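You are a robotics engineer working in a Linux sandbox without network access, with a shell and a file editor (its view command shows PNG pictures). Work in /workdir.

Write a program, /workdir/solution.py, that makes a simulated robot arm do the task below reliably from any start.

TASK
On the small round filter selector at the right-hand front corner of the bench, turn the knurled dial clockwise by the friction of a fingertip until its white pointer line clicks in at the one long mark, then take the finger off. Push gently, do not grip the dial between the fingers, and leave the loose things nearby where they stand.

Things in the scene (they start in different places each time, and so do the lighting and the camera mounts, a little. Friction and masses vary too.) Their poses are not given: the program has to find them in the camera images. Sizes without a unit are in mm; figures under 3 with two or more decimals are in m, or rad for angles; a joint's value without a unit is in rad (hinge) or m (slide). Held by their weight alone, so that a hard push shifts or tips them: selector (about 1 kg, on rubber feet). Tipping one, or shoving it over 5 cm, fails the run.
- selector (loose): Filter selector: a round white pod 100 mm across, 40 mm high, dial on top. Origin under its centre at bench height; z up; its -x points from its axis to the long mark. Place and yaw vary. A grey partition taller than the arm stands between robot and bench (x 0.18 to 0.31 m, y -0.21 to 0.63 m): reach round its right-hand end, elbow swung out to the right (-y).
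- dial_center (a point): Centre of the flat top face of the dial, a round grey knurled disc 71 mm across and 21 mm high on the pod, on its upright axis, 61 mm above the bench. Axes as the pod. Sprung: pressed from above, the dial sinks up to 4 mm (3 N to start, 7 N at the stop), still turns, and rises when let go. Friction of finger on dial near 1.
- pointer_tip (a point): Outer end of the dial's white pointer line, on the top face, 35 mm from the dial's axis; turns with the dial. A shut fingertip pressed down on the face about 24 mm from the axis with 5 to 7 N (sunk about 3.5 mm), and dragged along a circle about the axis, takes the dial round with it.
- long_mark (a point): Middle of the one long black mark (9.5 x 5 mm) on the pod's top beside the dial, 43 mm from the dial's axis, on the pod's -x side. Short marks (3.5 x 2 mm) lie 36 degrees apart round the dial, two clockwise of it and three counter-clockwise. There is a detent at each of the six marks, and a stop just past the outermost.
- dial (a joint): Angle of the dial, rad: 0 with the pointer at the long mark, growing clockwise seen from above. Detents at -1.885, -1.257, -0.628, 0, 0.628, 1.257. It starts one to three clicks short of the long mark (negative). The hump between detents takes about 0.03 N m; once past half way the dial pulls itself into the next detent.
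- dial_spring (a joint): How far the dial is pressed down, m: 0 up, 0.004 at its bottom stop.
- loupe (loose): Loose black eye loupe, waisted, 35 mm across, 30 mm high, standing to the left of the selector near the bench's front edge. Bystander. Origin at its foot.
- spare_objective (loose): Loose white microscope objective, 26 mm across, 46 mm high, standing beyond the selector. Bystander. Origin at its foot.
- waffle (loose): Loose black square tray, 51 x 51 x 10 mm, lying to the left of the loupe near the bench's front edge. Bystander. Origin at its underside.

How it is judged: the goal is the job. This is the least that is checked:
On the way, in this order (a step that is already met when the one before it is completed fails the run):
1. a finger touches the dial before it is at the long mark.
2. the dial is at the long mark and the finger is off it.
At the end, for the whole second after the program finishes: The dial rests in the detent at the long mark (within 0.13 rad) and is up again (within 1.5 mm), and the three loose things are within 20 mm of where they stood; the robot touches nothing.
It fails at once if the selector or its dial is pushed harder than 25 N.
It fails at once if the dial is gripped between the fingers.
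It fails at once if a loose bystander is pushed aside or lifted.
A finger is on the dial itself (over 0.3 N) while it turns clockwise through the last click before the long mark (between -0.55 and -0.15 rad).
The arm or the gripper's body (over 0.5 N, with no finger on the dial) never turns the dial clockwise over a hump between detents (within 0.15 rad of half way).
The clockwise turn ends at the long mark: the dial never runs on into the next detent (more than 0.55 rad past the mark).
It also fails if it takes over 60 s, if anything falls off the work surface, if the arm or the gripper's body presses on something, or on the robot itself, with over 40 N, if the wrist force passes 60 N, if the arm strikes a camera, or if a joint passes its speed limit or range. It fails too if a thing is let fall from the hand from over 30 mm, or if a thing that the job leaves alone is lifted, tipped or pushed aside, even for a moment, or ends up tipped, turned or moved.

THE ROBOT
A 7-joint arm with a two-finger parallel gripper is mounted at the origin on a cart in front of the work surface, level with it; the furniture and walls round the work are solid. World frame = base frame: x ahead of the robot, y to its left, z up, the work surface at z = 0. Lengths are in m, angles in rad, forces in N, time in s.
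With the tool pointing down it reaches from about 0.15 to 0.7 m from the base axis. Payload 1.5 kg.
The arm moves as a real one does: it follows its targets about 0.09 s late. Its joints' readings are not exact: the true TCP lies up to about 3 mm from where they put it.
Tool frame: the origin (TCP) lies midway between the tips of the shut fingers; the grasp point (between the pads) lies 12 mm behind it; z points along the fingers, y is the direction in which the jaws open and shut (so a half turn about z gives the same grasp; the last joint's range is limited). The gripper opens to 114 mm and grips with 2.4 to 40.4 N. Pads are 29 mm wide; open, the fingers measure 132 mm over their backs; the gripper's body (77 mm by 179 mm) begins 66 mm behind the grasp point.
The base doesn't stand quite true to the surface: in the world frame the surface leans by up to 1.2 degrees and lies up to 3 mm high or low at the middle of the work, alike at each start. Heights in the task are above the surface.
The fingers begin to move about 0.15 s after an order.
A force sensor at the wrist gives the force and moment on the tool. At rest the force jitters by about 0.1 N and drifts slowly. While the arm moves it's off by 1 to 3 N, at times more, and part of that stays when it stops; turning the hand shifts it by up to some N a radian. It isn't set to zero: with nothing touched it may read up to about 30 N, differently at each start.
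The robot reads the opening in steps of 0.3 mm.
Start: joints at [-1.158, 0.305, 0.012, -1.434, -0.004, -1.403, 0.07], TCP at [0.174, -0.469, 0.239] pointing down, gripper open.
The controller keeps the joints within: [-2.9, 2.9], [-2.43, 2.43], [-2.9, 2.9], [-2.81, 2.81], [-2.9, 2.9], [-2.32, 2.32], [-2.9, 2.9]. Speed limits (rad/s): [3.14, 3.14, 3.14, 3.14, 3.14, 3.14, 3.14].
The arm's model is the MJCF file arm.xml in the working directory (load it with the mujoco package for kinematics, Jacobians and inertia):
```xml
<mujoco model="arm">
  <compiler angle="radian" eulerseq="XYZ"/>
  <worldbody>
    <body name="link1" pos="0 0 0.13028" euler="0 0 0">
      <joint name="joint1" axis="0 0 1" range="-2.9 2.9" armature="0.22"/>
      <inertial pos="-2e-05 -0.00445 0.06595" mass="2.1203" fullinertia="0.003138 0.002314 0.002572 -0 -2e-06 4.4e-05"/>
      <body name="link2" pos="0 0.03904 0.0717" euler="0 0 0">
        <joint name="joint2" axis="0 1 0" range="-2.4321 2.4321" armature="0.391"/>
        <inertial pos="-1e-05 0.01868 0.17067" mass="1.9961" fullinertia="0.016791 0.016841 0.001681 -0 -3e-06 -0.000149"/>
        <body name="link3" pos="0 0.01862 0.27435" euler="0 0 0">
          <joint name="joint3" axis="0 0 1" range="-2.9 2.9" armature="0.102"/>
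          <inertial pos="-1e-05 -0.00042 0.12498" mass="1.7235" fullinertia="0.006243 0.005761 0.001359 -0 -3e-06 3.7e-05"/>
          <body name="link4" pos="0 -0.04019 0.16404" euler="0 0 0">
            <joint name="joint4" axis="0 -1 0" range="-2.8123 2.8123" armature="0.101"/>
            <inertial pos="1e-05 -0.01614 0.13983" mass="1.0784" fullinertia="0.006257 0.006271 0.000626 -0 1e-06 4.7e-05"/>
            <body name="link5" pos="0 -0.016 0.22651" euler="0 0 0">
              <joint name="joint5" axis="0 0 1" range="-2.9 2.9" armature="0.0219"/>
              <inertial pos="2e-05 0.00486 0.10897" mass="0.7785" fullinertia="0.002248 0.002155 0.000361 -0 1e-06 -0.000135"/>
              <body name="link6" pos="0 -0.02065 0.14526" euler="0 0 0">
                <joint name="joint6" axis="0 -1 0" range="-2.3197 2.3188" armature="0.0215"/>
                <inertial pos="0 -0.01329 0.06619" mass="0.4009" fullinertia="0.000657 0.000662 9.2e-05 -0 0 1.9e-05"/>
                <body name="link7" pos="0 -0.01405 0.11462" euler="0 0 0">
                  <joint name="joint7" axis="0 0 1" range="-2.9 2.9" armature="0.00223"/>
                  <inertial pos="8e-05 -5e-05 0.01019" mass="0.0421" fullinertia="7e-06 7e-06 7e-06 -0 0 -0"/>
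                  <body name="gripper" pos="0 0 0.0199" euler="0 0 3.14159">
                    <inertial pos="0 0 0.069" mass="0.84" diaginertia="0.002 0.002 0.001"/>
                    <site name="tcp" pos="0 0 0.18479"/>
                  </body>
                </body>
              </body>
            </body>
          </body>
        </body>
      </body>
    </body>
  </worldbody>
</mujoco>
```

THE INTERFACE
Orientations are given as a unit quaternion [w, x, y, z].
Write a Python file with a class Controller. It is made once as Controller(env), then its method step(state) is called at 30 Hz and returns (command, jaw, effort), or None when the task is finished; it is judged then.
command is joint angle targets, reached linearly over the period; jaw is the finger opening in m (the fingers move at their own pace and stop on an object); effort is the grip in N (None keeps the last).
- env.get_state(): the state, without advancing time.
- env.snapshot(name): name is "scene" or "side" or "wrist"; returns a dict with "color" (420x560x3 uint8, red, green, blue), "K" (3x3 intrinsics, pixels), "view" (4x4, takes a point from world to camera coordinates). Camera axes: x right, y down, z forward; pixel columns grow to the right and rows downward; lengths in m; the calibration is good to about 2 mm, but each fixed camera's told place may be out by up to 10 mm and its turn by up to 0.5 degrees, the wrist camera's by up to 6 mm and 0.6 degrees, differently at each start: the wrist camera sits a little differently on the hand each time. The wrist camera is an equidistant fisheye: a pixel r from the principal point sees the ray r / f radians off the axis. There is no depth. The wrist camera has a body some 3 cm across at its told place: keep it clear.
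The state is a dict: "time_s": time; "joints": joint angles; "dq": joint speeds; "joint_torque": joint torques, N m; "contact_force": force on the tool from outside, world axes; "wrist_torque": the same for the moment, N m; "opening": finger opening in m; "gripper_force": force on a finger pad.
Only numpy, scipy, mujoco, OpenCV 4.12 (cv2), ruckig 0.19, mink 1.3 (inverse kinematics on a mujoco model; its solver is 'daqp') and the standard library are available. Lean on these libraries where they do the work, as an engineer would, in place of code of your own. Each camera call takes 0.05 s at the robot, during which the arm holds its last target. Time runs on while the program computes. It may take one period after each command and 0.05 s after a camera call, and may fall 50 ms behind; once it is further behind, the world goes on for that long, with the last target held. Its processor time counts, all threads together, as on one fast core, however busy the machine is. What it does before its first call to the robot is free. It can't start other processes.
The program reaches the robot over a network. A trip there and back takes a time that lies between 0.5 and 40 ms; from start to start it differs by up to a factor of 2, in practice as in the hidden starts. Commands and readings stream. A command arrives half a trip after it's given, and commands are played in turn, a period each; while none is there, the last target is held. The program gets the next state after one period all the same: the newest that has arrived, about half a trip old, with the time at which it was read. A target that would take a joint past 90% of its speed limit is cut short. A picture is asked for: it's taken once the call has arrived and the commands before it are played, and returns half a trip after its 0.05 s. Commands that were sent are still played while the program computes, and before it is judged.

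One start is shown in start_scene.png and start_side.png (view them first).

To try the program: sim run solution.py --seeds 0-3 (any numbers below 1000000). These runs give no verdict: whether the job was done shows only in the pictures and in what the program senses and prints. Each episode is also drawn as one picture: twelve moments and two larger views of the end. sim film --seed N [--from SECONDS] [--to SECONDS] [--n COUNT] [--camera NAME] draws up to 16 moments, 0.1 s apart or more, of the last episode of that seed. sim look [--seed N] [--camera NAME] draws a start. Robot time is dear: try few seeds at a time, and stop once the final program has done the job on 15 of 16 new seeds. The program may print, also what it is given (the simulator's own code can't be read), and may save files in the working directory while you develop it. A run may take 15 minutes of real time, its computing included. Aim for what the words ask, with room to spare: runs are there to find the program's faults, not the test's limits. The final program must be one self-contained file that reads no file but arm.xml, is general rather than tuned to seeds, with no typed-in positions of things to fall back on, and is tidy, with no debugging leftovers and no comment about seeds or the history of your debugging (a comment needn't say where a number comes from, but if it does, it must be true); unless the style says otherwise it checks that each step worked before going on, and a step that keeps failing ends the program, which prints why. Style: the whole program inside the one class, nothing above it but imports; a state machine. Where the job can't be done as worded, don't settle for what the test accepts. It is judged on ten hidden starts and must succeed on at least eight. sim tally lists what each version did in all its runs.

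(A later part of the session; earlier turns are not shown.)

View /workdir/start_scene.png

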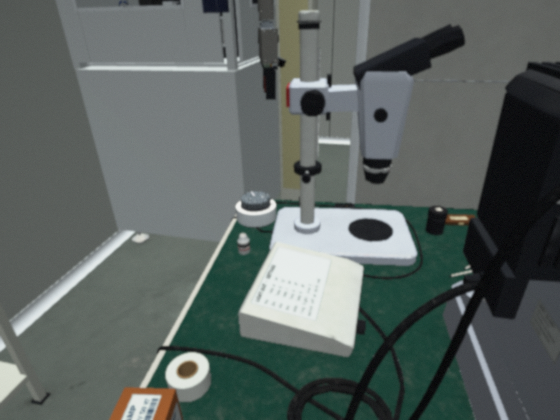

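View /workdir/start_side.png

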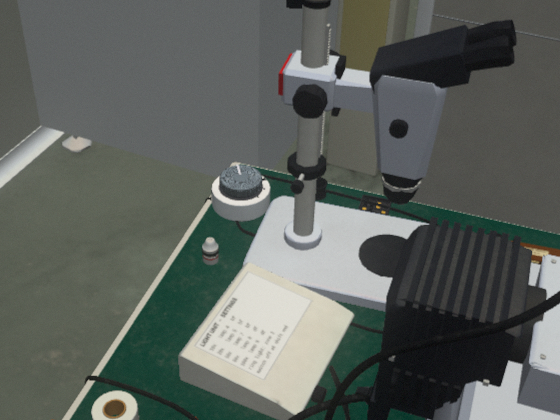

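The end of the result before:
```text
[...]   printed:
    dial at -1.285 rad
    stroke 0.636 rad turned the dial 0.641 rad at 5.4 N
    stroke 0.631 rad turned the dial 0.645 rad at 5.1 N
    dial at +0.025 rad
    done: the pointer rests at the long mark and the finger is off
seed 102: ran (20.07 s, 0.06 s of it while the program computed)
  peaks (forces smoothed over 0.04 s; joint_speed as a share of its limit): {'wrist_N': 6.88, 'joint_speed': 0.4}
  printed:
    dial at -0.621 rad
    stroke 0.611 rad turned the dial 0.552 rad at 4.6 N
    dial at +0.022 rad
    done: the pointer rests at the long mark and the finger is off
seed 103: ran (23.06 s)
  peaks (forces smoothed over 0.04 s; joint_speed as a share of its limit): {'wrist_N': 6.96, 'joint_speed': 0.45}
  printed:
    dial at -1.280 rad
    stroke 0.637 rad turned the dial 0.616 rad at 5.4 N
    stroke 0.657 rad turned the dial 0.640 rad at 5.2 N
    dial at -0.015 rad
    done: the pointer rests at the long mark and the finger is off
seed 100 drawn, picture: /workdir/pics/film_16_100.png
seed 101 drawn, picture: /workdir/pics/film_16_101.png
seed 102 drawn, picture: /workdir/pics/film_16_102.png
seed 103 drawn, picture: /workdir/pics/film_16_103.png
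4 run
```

```bash
cd /workdir; sim run solution.py --seeds 104-109 | grep -v -e printed -e drawn
```

```text
seed 104: ran (23.4 s)
  peaks (forces smoothed over 0.04 s; joint_speed as a share of its limit): {'wrist_N': 6.78, 'joint_speed': 0.42}
    dial at -1.286 rad
    stroke 0.640 rad turned the dial 0.624 rad at 5.2 N
    stroke 0.657 rad turned the dial 0.627 rad at 5.4 N
    dial at -0.005 rad
    done: the pointer rests at the long mark and the finger is off
seed 105: ran (22.57 s)
  peaks (forces smoothed over 0.04 s; joint_speed as a share of its limit): {'wrist_N': 6.7, 'joint_speed': 0.32}
    dial at -1.278 rad
    stroke 0.637 rad turned the dial 0.640 rad at 5.3 N
    stroke 0.634 rad turned the dial 0.619 rad at 5.5 N
    dial at +0.023 rad
    done: the pointer rests at the long mark and the finger is off
seed 106: ran (19.34 s)
  peaks (forces smoothed over 0.04 s; joint_speed as a share of its limit): {'wrist_N': 8.2, 'joint_speed': 0.36}
    dial at -0.645 rad
    stroke 0.641 rad turned the dial 0.650 rad at 6.7 N
    dial at -0.004 rad
    done: the pointer rests at the long mark and the finger is off
seed 107: ran (19.87 s)
  peaks (forces smoothed over 0.04 s; joint_speed as a share of its limit): {'wrist_N': 6.53, 'joint_speed': 0.28}
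    dial at -0.647 rad
    stroke 0.646 rad turned the dial 0.648 rad at 5.7 N
    dial at -0.004 rad
    done: the pointer rests at the long mark and the finger is off
seed 108: ran (26.03 s)
  peaks (forces smoothed over 0.04 s; joint_speed as a share of its limit): {'wrist_N': 6.52, 'joint_speed': 0.26}
    dial at -1.900 rad
    stroke 0.631 rad turned the dial 0.621 rad at 5.3 N
    stroke 0.635 rad turned the dial 0.573 rad at 5.6 N
    stroke 0.697 rad turned the dial 0.683 rad at 5.9 N
    dial at +0.025 rad
    done: the pointer rests at the long mark and the finger is off
seed 109: ran (25.2 s)
  peaks (forces smoothed over 0.04 s; joint_speed as a share of its limit): {'wrist_N': 6.64, 'joint_speed': 0.45}
    dial at -1.906 rad
    stroke 0.633 rad turned the dial 0.637 rad at 5.3 N
    stroke 0.631 rad turned the dial 0.608 rad at 5.4 N
    stroke 0.655 rad turned the dial 0.643 rad at 6.3 N
    dial at +0.027 rad
    done: the pointer rests at the long mark and the finger is off
6 run
```

```bash
cd /workdir; sim run solution.py --seeds 110-115 | grep -v -e printed -e drawn; python3 -c "
import cv2,numpy as np,glob
A=[];B=[]
for s in range(100,116):
    im=cv2.imread(glob.glob(f'pics/film_*_{s}.png')[0])
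    a=cv2.resize(im[800:1010,220:450],None,fx=2,fy=2,interpolation=cv2.INTER_CUBIC);cv2.putText(a,str(s),(5,25),0,.8,(0,255,255),2);A.append(a)
    B.append(np.hstack([cv2.resize(im[95:160,105:170],(230,230),interpolation=cv2.INTER_CUBIC),cv2.resize(im[545:610,1005:1070],(230,230),interpolation=cv2.INTER_CUBIC)]))
for n,X in(('a',A),('b',B)):cv2.imwrite(f'pics/{n}.png',np.vstack([np.hstack(X[i:i+4]) for i in range(0,16,4)]))"; sim tally
```

View /workdir/pics/a.png

View /workdir/pics/b.png

```bash
cd /workdir; sed -n 1,235p solution.py
```

```text
seed 110: ran (20.27 s)
  peaks (forces smoothed over 0.04 s; joint_speed as a share of its limit): {'wrist_N': 6.82, 'joint_speed': 0.37}
    dial at -0.611 rad
    stroke 0.598 rad turned the dial 0.596 rad at 5.3 N
    dial at +0.028 rad
    done: the pointer rests at the long mark and the finger is off
seed 111: ran (26.68 s)
  peaks (forces smoothed over 0.04 s; joint_speed as a share of its limit): {'wrist_N': 7.34, 'joint_speed': 0.28}
    dial at -1.906 rad
    stroke 0.637 rad turned the dial 0.628 rad at 5.4 N
    stroke 0.642 rad turned the dial 0.646 rad at 5.3 N
    stroke 0.637 rad turned the dial 0.612 rad at 5.7 N
    dial at +0.009 rad
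    done: the pointer rests at the long mark and the finger is off
seed 112: ran (25.63 s)
  peaks (forces smoothed over 0.04 s; joint_speed as a share of its limit): {'wrist_N': 7.22, 'joint_speed': 0.31}
    dial at -1.915 rad
    stroke 0.636 rad turned the dial 0.627 rad at 5.7 N
    stroke 0.641 rad turned the dial 0.633 rad at 5.4 N
    stroke 0.648 rad turned the dial 0.589 rad at 5.3 N
    dial at +0.018 rad
    done: the pointer rests at the long mark and the finger is off
seed 113: ran (25.84 s)
  peaks (forces smoothed over 0.04 s; joint_speed as a share of its limit): {'wrist_N': 7.74, 'joint_speed': 0.28}
    dial at -1.940 rad
    stroke 0.645 rad turned the dial 0.651 rad at 5.4 N
    stroke 0.642 rad turned the dial 0.645 rad at 5.5 N
    stroke 0.640 rad turned the dial 0.356 rad at 5.9 N
    turn failed: the finger slipped
    dial at +0.029 rad
    done: the pointer rests at the long mark and the finger is off
seed 114: ran (26.79 s)
  peaks (forces smoothed over 0.04 s; joint_speed as a share of its limit): {'wrist_N': 8.12, 'joint_speed': 0.29}
    dial at -1.899 rad
    stroke 0.635 rad turned the dial 0.616 rad at 4.8 N
    stroke 0.644 rad turned the dial 0.589 rad at 5.2 N
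    stroke 0.699 rad turned the dial 0.677 rad at 5.0 N
    dial at -0.008 rad
    done: the pointer rests at the long mark and the finger is off
seed 115: ran (19.34 s)
  peaks (forces smoothed over 0.04 s; joint_speed as a share of its limit): {'wrist_N': 6.82, 'joint_speed': 0.38}
    dial at -0.656 rad
    stroke 0.652 rad turned the dial 0.643 rad at 5.2 N
    dial at -0.013 rad
    done: the pointer rests at the long mark and the finger is off
6 run
version 1, dev/probe.py: 2 runs, on seeds 0-1; peak wrist force 1 N, highest fall 0 mm, largest shift of a thing to be left alone 0 mm
version 2, dev/probe2.py: 4 runs, on seeds 0-3; peak wrist force 1 N, highest fall 0 mm, largest shift of a thing to be left alone 0 mm
version 3, dev/logged.py: 2 runs, on seeds 3,10; peak wrist force 7 N, highest fall 0 mm, largest shift of a thing to be left alone 0 mm
version 4, dev/logged.py: 4 runs, on seeds 5,8,11,22; peak wrist force 8 N, highest fall 0 mm, largest shift of a thing to be left alone 0 mm
version 5, solution.py as it stands: 16 runs, on seeds 100-115; peak wrist force 8 N, highest fall 0 mm, largest shift of a thing to be left alone 0 mm
```

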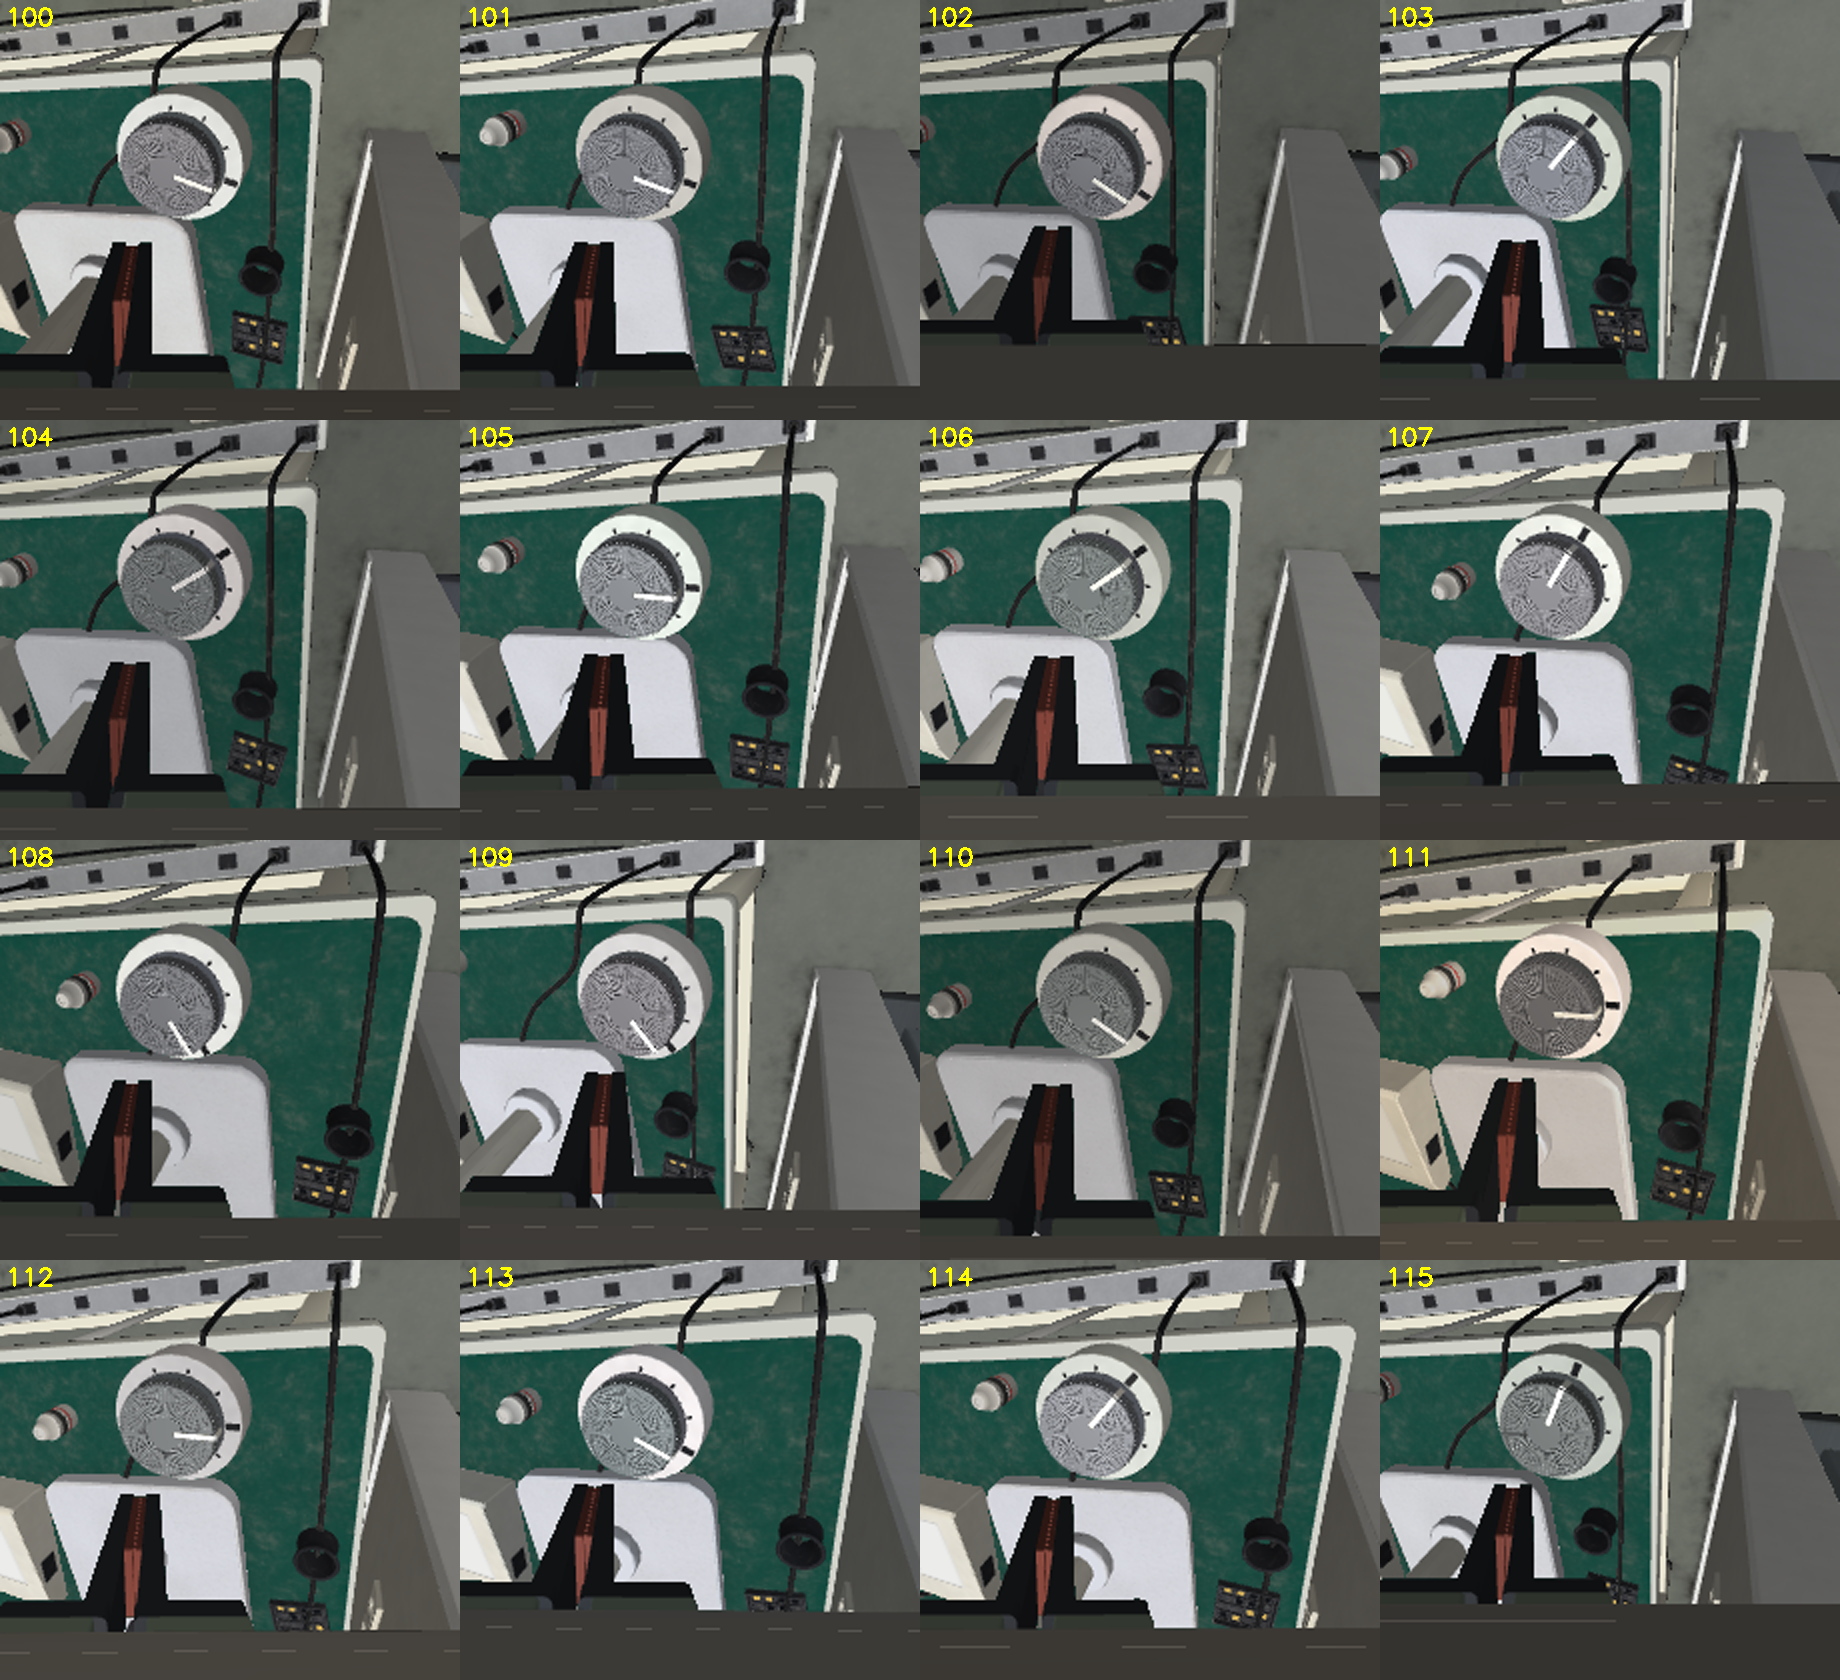

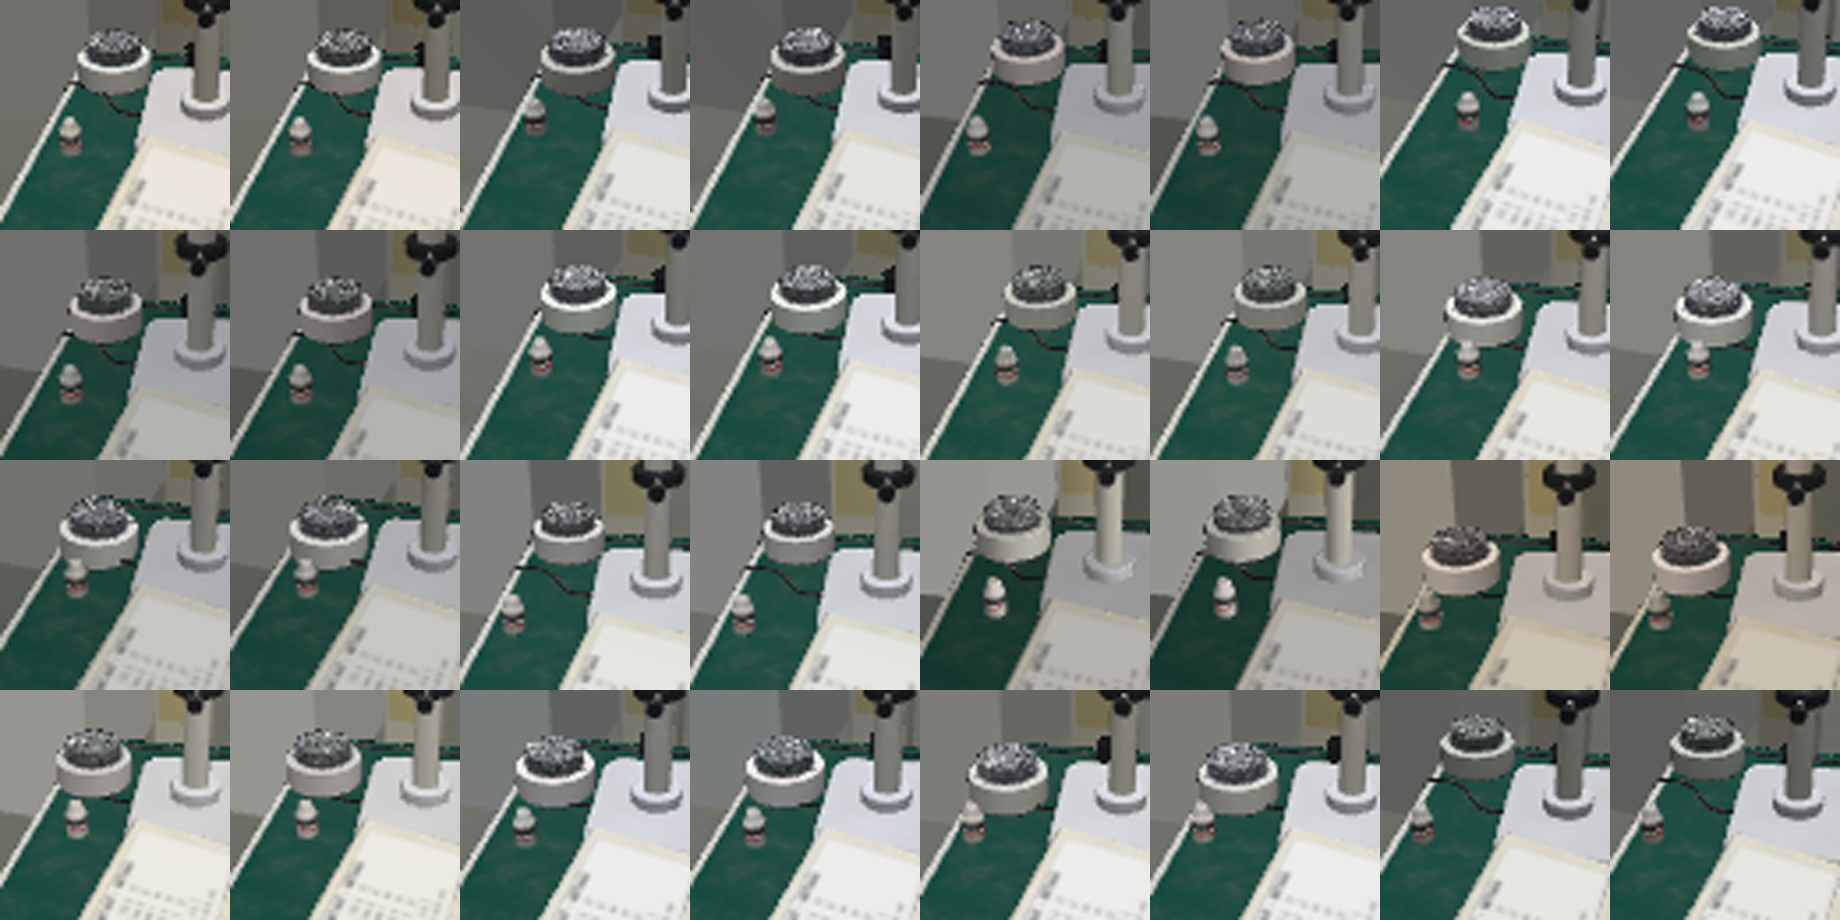

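```text
import cv2
import mink
import mujoco
import numpy as np
import ruckig
from scipy.optimize import least_squares
from scipy.spatial.transform import Rotation


class Controller:
    """Turns the selector's dial to its long mark with one corner of the shut fingers.

    States: locate -> survey -> aim -> press -> turn -> release -> survey -> done.
    Each state is a generator that yields joint targets and returns the next state's name.
    Bearings are world angles about z, so a clockwise turn lowers them.
    """

    class StepFailed(Exception):
        """A step did not work; the message says why."""

    PERIOD = 1 / 30
    UP = np.array([0.0, 0.0, 1.0])
    GRIP = 20.0
    MAX_FAILURES = 3
    TIME_LIMIT, TIME_PER_TRY, TIME_PER_CLICK = 60.0, 14.0, 3.0

    # The selector. Its position is always that of the middle of the pod's top.
    POD_RADIUS, POD_HEIGHT = 0.050, 0.040
    COLLAR_RADIUS = 0.0378  # dark ring on the pod's top, round the dial
    DIAL_RADIUS, DIAL_HEIGHT = 0.0355, 0.021
    LONG_MARK = (0.043, 0.0095, 0.005)  # distance from the axis, length, width
    SHORT_MARK = (0.0403, 0.0035, 0.002)
    POINTER_RELIEF = 0.0008
    CLICK = np.radians(36)

    # The arm. The hand leans back and to the right, which keeps the elbow off the
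    # partition and makes one corner of the fingertip, seen by the wrist camera, the lowest.
    PARTITION_X, PARTITION_END_Y, PARTITION_CLEARANCE = (0.18, 0.31), -0.21, 0.06
    REACH = 0.8
    ELBOW_OUT = np.array([-1.6, 1.15, 1.65, -1.5, -0.95, -1.4, 1.5])
    LEAN, LEAN_BEARING = np.radians(25), np.radians(-150)
    TIP = np.array([0.010, 0.009, 0.0])  # the touching corner, tool frame
    SURVEY_OFFSET = np.array([-0.03, -0.01, 0.115])  # tip from the pod's top
    HOVER = 0.018

    # The contact.
    DRAG_RADIUS = 0.024
    PRESS_DEPTH = 0.0038  # ordered travel from the first touch; the arm gives a little
    SINK = 0.003
    CREEP = 0.008  # m/s; slow, as the joints stick and then jump
    TOUCH_FORCE, PRESS_FORCE, FORCE_LIMIT = 2.0, 6.0, 15.0

    def __init__(self, env):
        self.env = env
        model = mujoco.MjModel.from_xml_path("arm.xml")
        self.arm = mink.Configuration(model)
        self.tool_task = mink.FrameTask("tcp", "site", position_cost=1.0, orientation_cost=0.5)
        self.posture_task = mink.PostureTask(model, cost=0.002)
        self.limits = [mink.ConfigurationLimit(model)]
        lean = Rotation.from_rotvec(self.LEAN * np.cross(self.UP, self.radial(self.LEAN_BEARING)))
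        self.hand = lean * Rotation.from_matrix([[0, -1, 0], [-1, 0, 0], [0, 0, -1]])

        self.states = {"locate": self.locate, "survey": self.survey, "aim": self.aim,
                       "press": self.press, "turn": self.turn, "release": self.release}
        self.state, self.routine = "locate", None
        self.failures = 0
        self.reading = None        # newest robot state
        self.target = None         # last joint target
        self.tare = None           # force reading with nothing touched
        self.near_dial = False     # the finger is on or just over the dial
        self.pod_seen = None       # the pod, where the cameras put it
        self.axis = None           # a point on the dial's axis, where the joints would put it
        self.mark = None           # bearing of the long mark
        self.pointer = None        # bearing of the pointer
        self.sight = None          # from the fingertip to the wrist camera
        self.tip_pixel = None      # the touching corner in the wrist camera
        self.tip_range = None      # its distance from that camera

    # ------------------------------------------------------------ state machine

    def step(self, state):
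        self.reading = state
        if self.target is None:
            self.target = np.array(state["joints"])
            self.tare = np.array(state["contact_force"])
        while self.state != "done":
            self.routine = self.routine or self.states[self.state]()
            try:
                self.target = next(self.routine)
                return self.target, 0.0, self.GRIP
            except StopIteration as finished:
                self.state = finished.value
            except self.StepFailed as failure:
                self.state = self.recover(failure)
            self.routine = None
        return None

    def recover(self, failure):
        """Counts a failed step and picks the state that follows it."""
        self.failures += 1
        print(f"{self.state} failed: {failure}")
        if self.near_dial and self.state != "release":
            return "release"
        if self.state == "release":
            print("giving up: the finger cannot be taken off the dial")
            return "done"
        if self.failures >= self.MAX_FAILURES:
            print(f"giving up after {self.failures} failed steps")
            return "done"
        return "locate" if self.pod_seen is None else "survey"

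    def locate(self):
        """Finds the selector roughly in the side camera."""
        yield from self.hold(0.1)
        self.pod_seen = self.find_pod(self.env.snapshot("side"))
        return "survey"

    def survey(self):
        """Reads marks and pointer from above and decides whether the dial needs turning."""
        for _ in range(3):
            expected = self.pod_seen
            yield from self.move_to(expected + self.SURVEY_OFFSET, speed=0.15)
            yield from self.hold(0.35)
            shot = self.env.snapshot("wrist")
            self.pod_seen = self.fit_pod(shot, expected, search=0.05)
            if np.linalg.norm((self.pod_seen - expected)[:2]) < 0.015:
                break
        self.sight = self.eye(shot) - self.tip(self.reading["joints"])
        self.mark = self.read_mark(shot, self.pod_seen)
        self.pointer = self.read_pointer(shot, self.pod_seen + self.DIAL_HEIGHT * self.UP)
        to_go = self.wrap(self.pointer - self.mark)
        clicks = round(to_go / self.CLICK)
        print(f"dial at {-to_go:+.3f} rad")
        if abs(to_go - clicks * self.CLICK) > 0.12 or not -2 <= clicks <= 3:
            raise self.StepFailed("the pointer does not line up with a mark")
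        finish = self.reading["time_s"] + self.TIME_PER_TRY + clicks * self.TIME_PER_CLICK
        if clicks == 0:
            print("done: the pointer rests at the long mark and the finger is off")
        elif clicks < 0:
            print("giving up: the dial has run past the long mark")
        elif self.failures >= self.MAX_FAILURES or finish > self.TIME_LIMIT:
            print(f"giving up: out of tries or time, {clicks} click(s) short")
        else:
            return "aim"
        return "done"

    def aim(self):
        """Sees fingertip and dial in one picture, which cancels the camera's mounting error."""
        if self.reading["opening"] > 0.002:
            raise self.StepFailed("the fingers are not shut")
        face = np.append(self.pod_seen[:2], self.POD_HEIGHT + self.DIAL_HEIGHT)
        yield from self.move_to(face + self.sight * self.HOVER / self.sight[2], speed=0.1)
        yield from self.hold(0.35)
        shot = self.env.snapshot("wrist")
        tip = self.tip(self.reading["joints"])
        self.pod_seen = self.fit_pod(shot, self.pod_seen, search=0.012)
        self.tip_pixel = self.find_tip(shot, tip)
        self.tip_range = self.tip_range or np.linalg.norm(self.sight)
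        tip_seen = self.eye(shot) + self.tip_range * self.ray(shot, self.tip_pixel)
        self.axis = self.pod_seen + tip - tip_seen
        return "press"

    def press(self):
        """Feels for the dial's face and sinks it most of its travel."""
        face_height = self.POD_HEIGHT + self.DIAL_HEIGHT
        point = self.axis + self.DRAG_RADIUS * self.radial(self.finger_bearing())
        point[2] = face_height + self.HOVER
        yield from self.move_to(point, speed=0.06)
        yield from self.hold(0.3)
        yield from self.zero_force()
        self.near_dial = True
        while self.force()[2] < self.TOUCH_FORCE:
            point[2] -= self.CREEP * self.PERIOD
            if point[2] < face_height - 0.012:
                raise self.StepFailed("the finger did not meet the dial")
            self.check_force()
            yield self.solve(self.target, point)
        point[2] = self.tip(self.reading["joints"])[2] - self.PRESS_DEPTH
        yield from self.move_to(point, speed=self.CREEP)
        yield from self.hold(0.5)
        if abs(self.force()[2] - self.PRESS_FORCE) > 3.0:
            raise self.StepFailed(f"the press is {self.force()[2]:.1f} N")
        return "turn"

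    def turn(self):
        """Drags the dial a click at a time, checking the pointer after each."""
        self.look_at_contact()
        for _ in range(6):
            to_go = self.wrap(self.pointer - self.mark)
            if to_go < 0.06:
                return "release"
            stroke = to_go / max(1, round(to_go / self.CLICK))
            before = self.pointer
            yield from self.drag(stroke)
            yield from self.hold(0.4)
            self.look_at_contact()
            turned = self.wrap(before - self.pointer)
            print(f"stroke {stroke:.3f} rad turned the dial {turned:.3f} rad at {self.force()[2]:.1f} N")
            if stroke - turned > 0.25:
                raise self.StepFailed("the finger slipped")
        raise self.StepFailed("the pointer does not reach the long mark")

    def release(self):
        """Lifts the finger straight off and checks that it is clear of the risen dial."""
        pressed = self.tip(self.reading["joints"])[2]
        yield from self.move_to(self.tip(self.target) + 0.012 * self.UP, speed=self.CREEP, guarded=False)
        yield from self.move_to(self.tip(self.target) + 0.010 * self.UP, speed=0.03, guarded=False)
        yield from self.hold(0.2)
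        if self.tip(self.reading["joints"])[2] - pressed < 0.01:
            raise self.StepFailed("the finger did not rise")
        self.near_dial = False
        return "survey"

    # ------------------------------------------------------------------ contact

    def finger_bearing(self):
        """Where to press so that the fingers hide the pointer least during the turn."""
        pointer = self.radial(self.pointer - np.linspace(0, self.wrap(self.pointer - self.mark), 7))
        away = -self.radial(np.arctan2(self.sight[1], self.sight[0]))

        def gap(lead):
            finger = Rotation.from_rotvec(lead * self.UP).apply(pointer)
            apart = pointer - finger
            behind = np.maximum(apart @ away, 0.0)
            return np.linalg.norm(apart - behind[:, None] * away, axis=1).min()

        return self.pointer + max(np.radians(np.arange(-180, 180, 10)), key=gap)

    def look_at_contact(self):
        """With the finger on the dial: updates the axis and the pointer's bearing."""
        shot = self.env.snapshot("wrist")
        self.pod_seen = self.fit_pod(shot, self.pod_seen, search=0.006)
        face = self.pod_seen + (self.DIAL_HEIGHT - self.SINK) * self.UP
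        eye, ray = self.eye(shot), self.ray(shot, self.tip_pixel)
        self.tip_range = (face[2] - eye[2]) / ray[2]
```

```bash
cd /workdir; sim film --seed 113 --from 17.5 --to 23.5 --n 16 --camera wrist | tee /tmp/o; cp $(awk '{print $2}' /tmp/o) pics/a.png
```

View /workdir/pics/a.png

```text
picture: /workdir/pics/part_3_113.png
```

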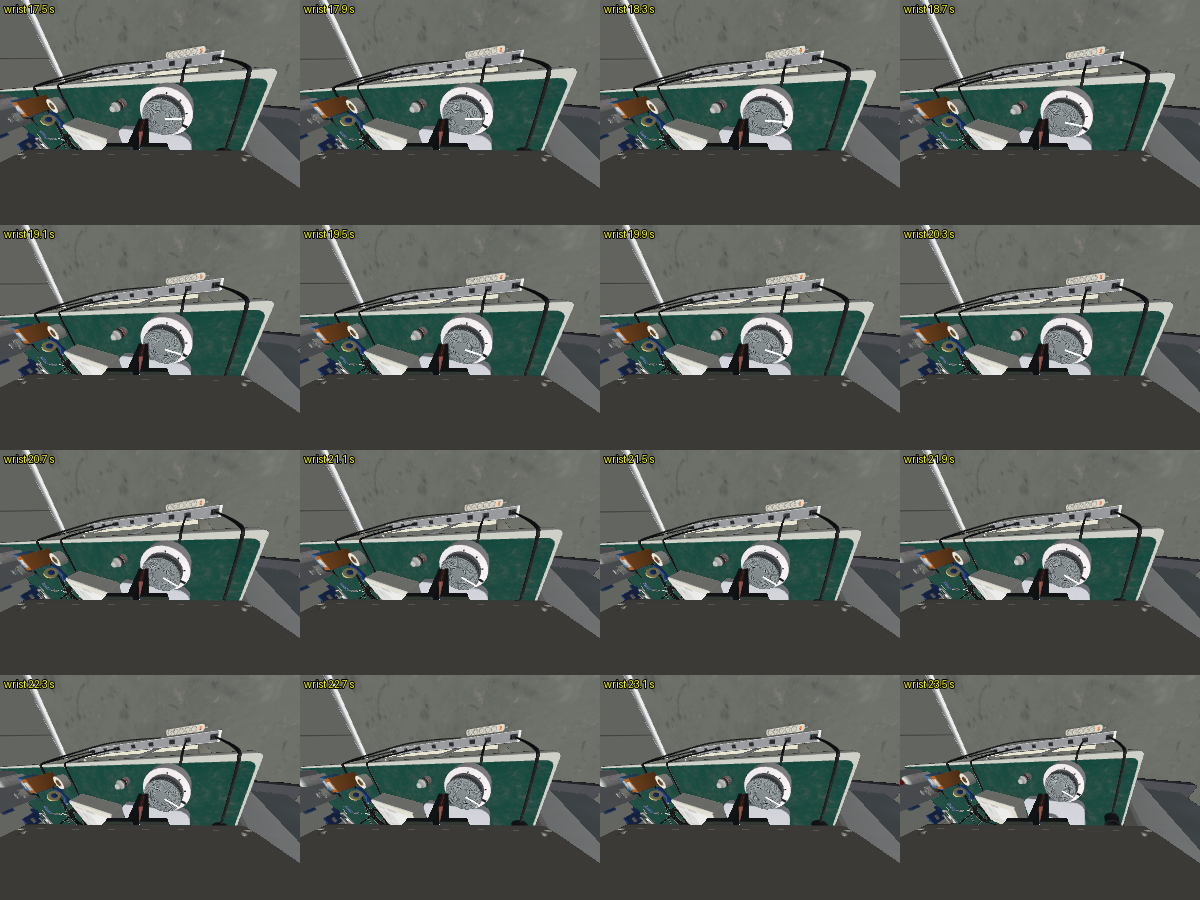

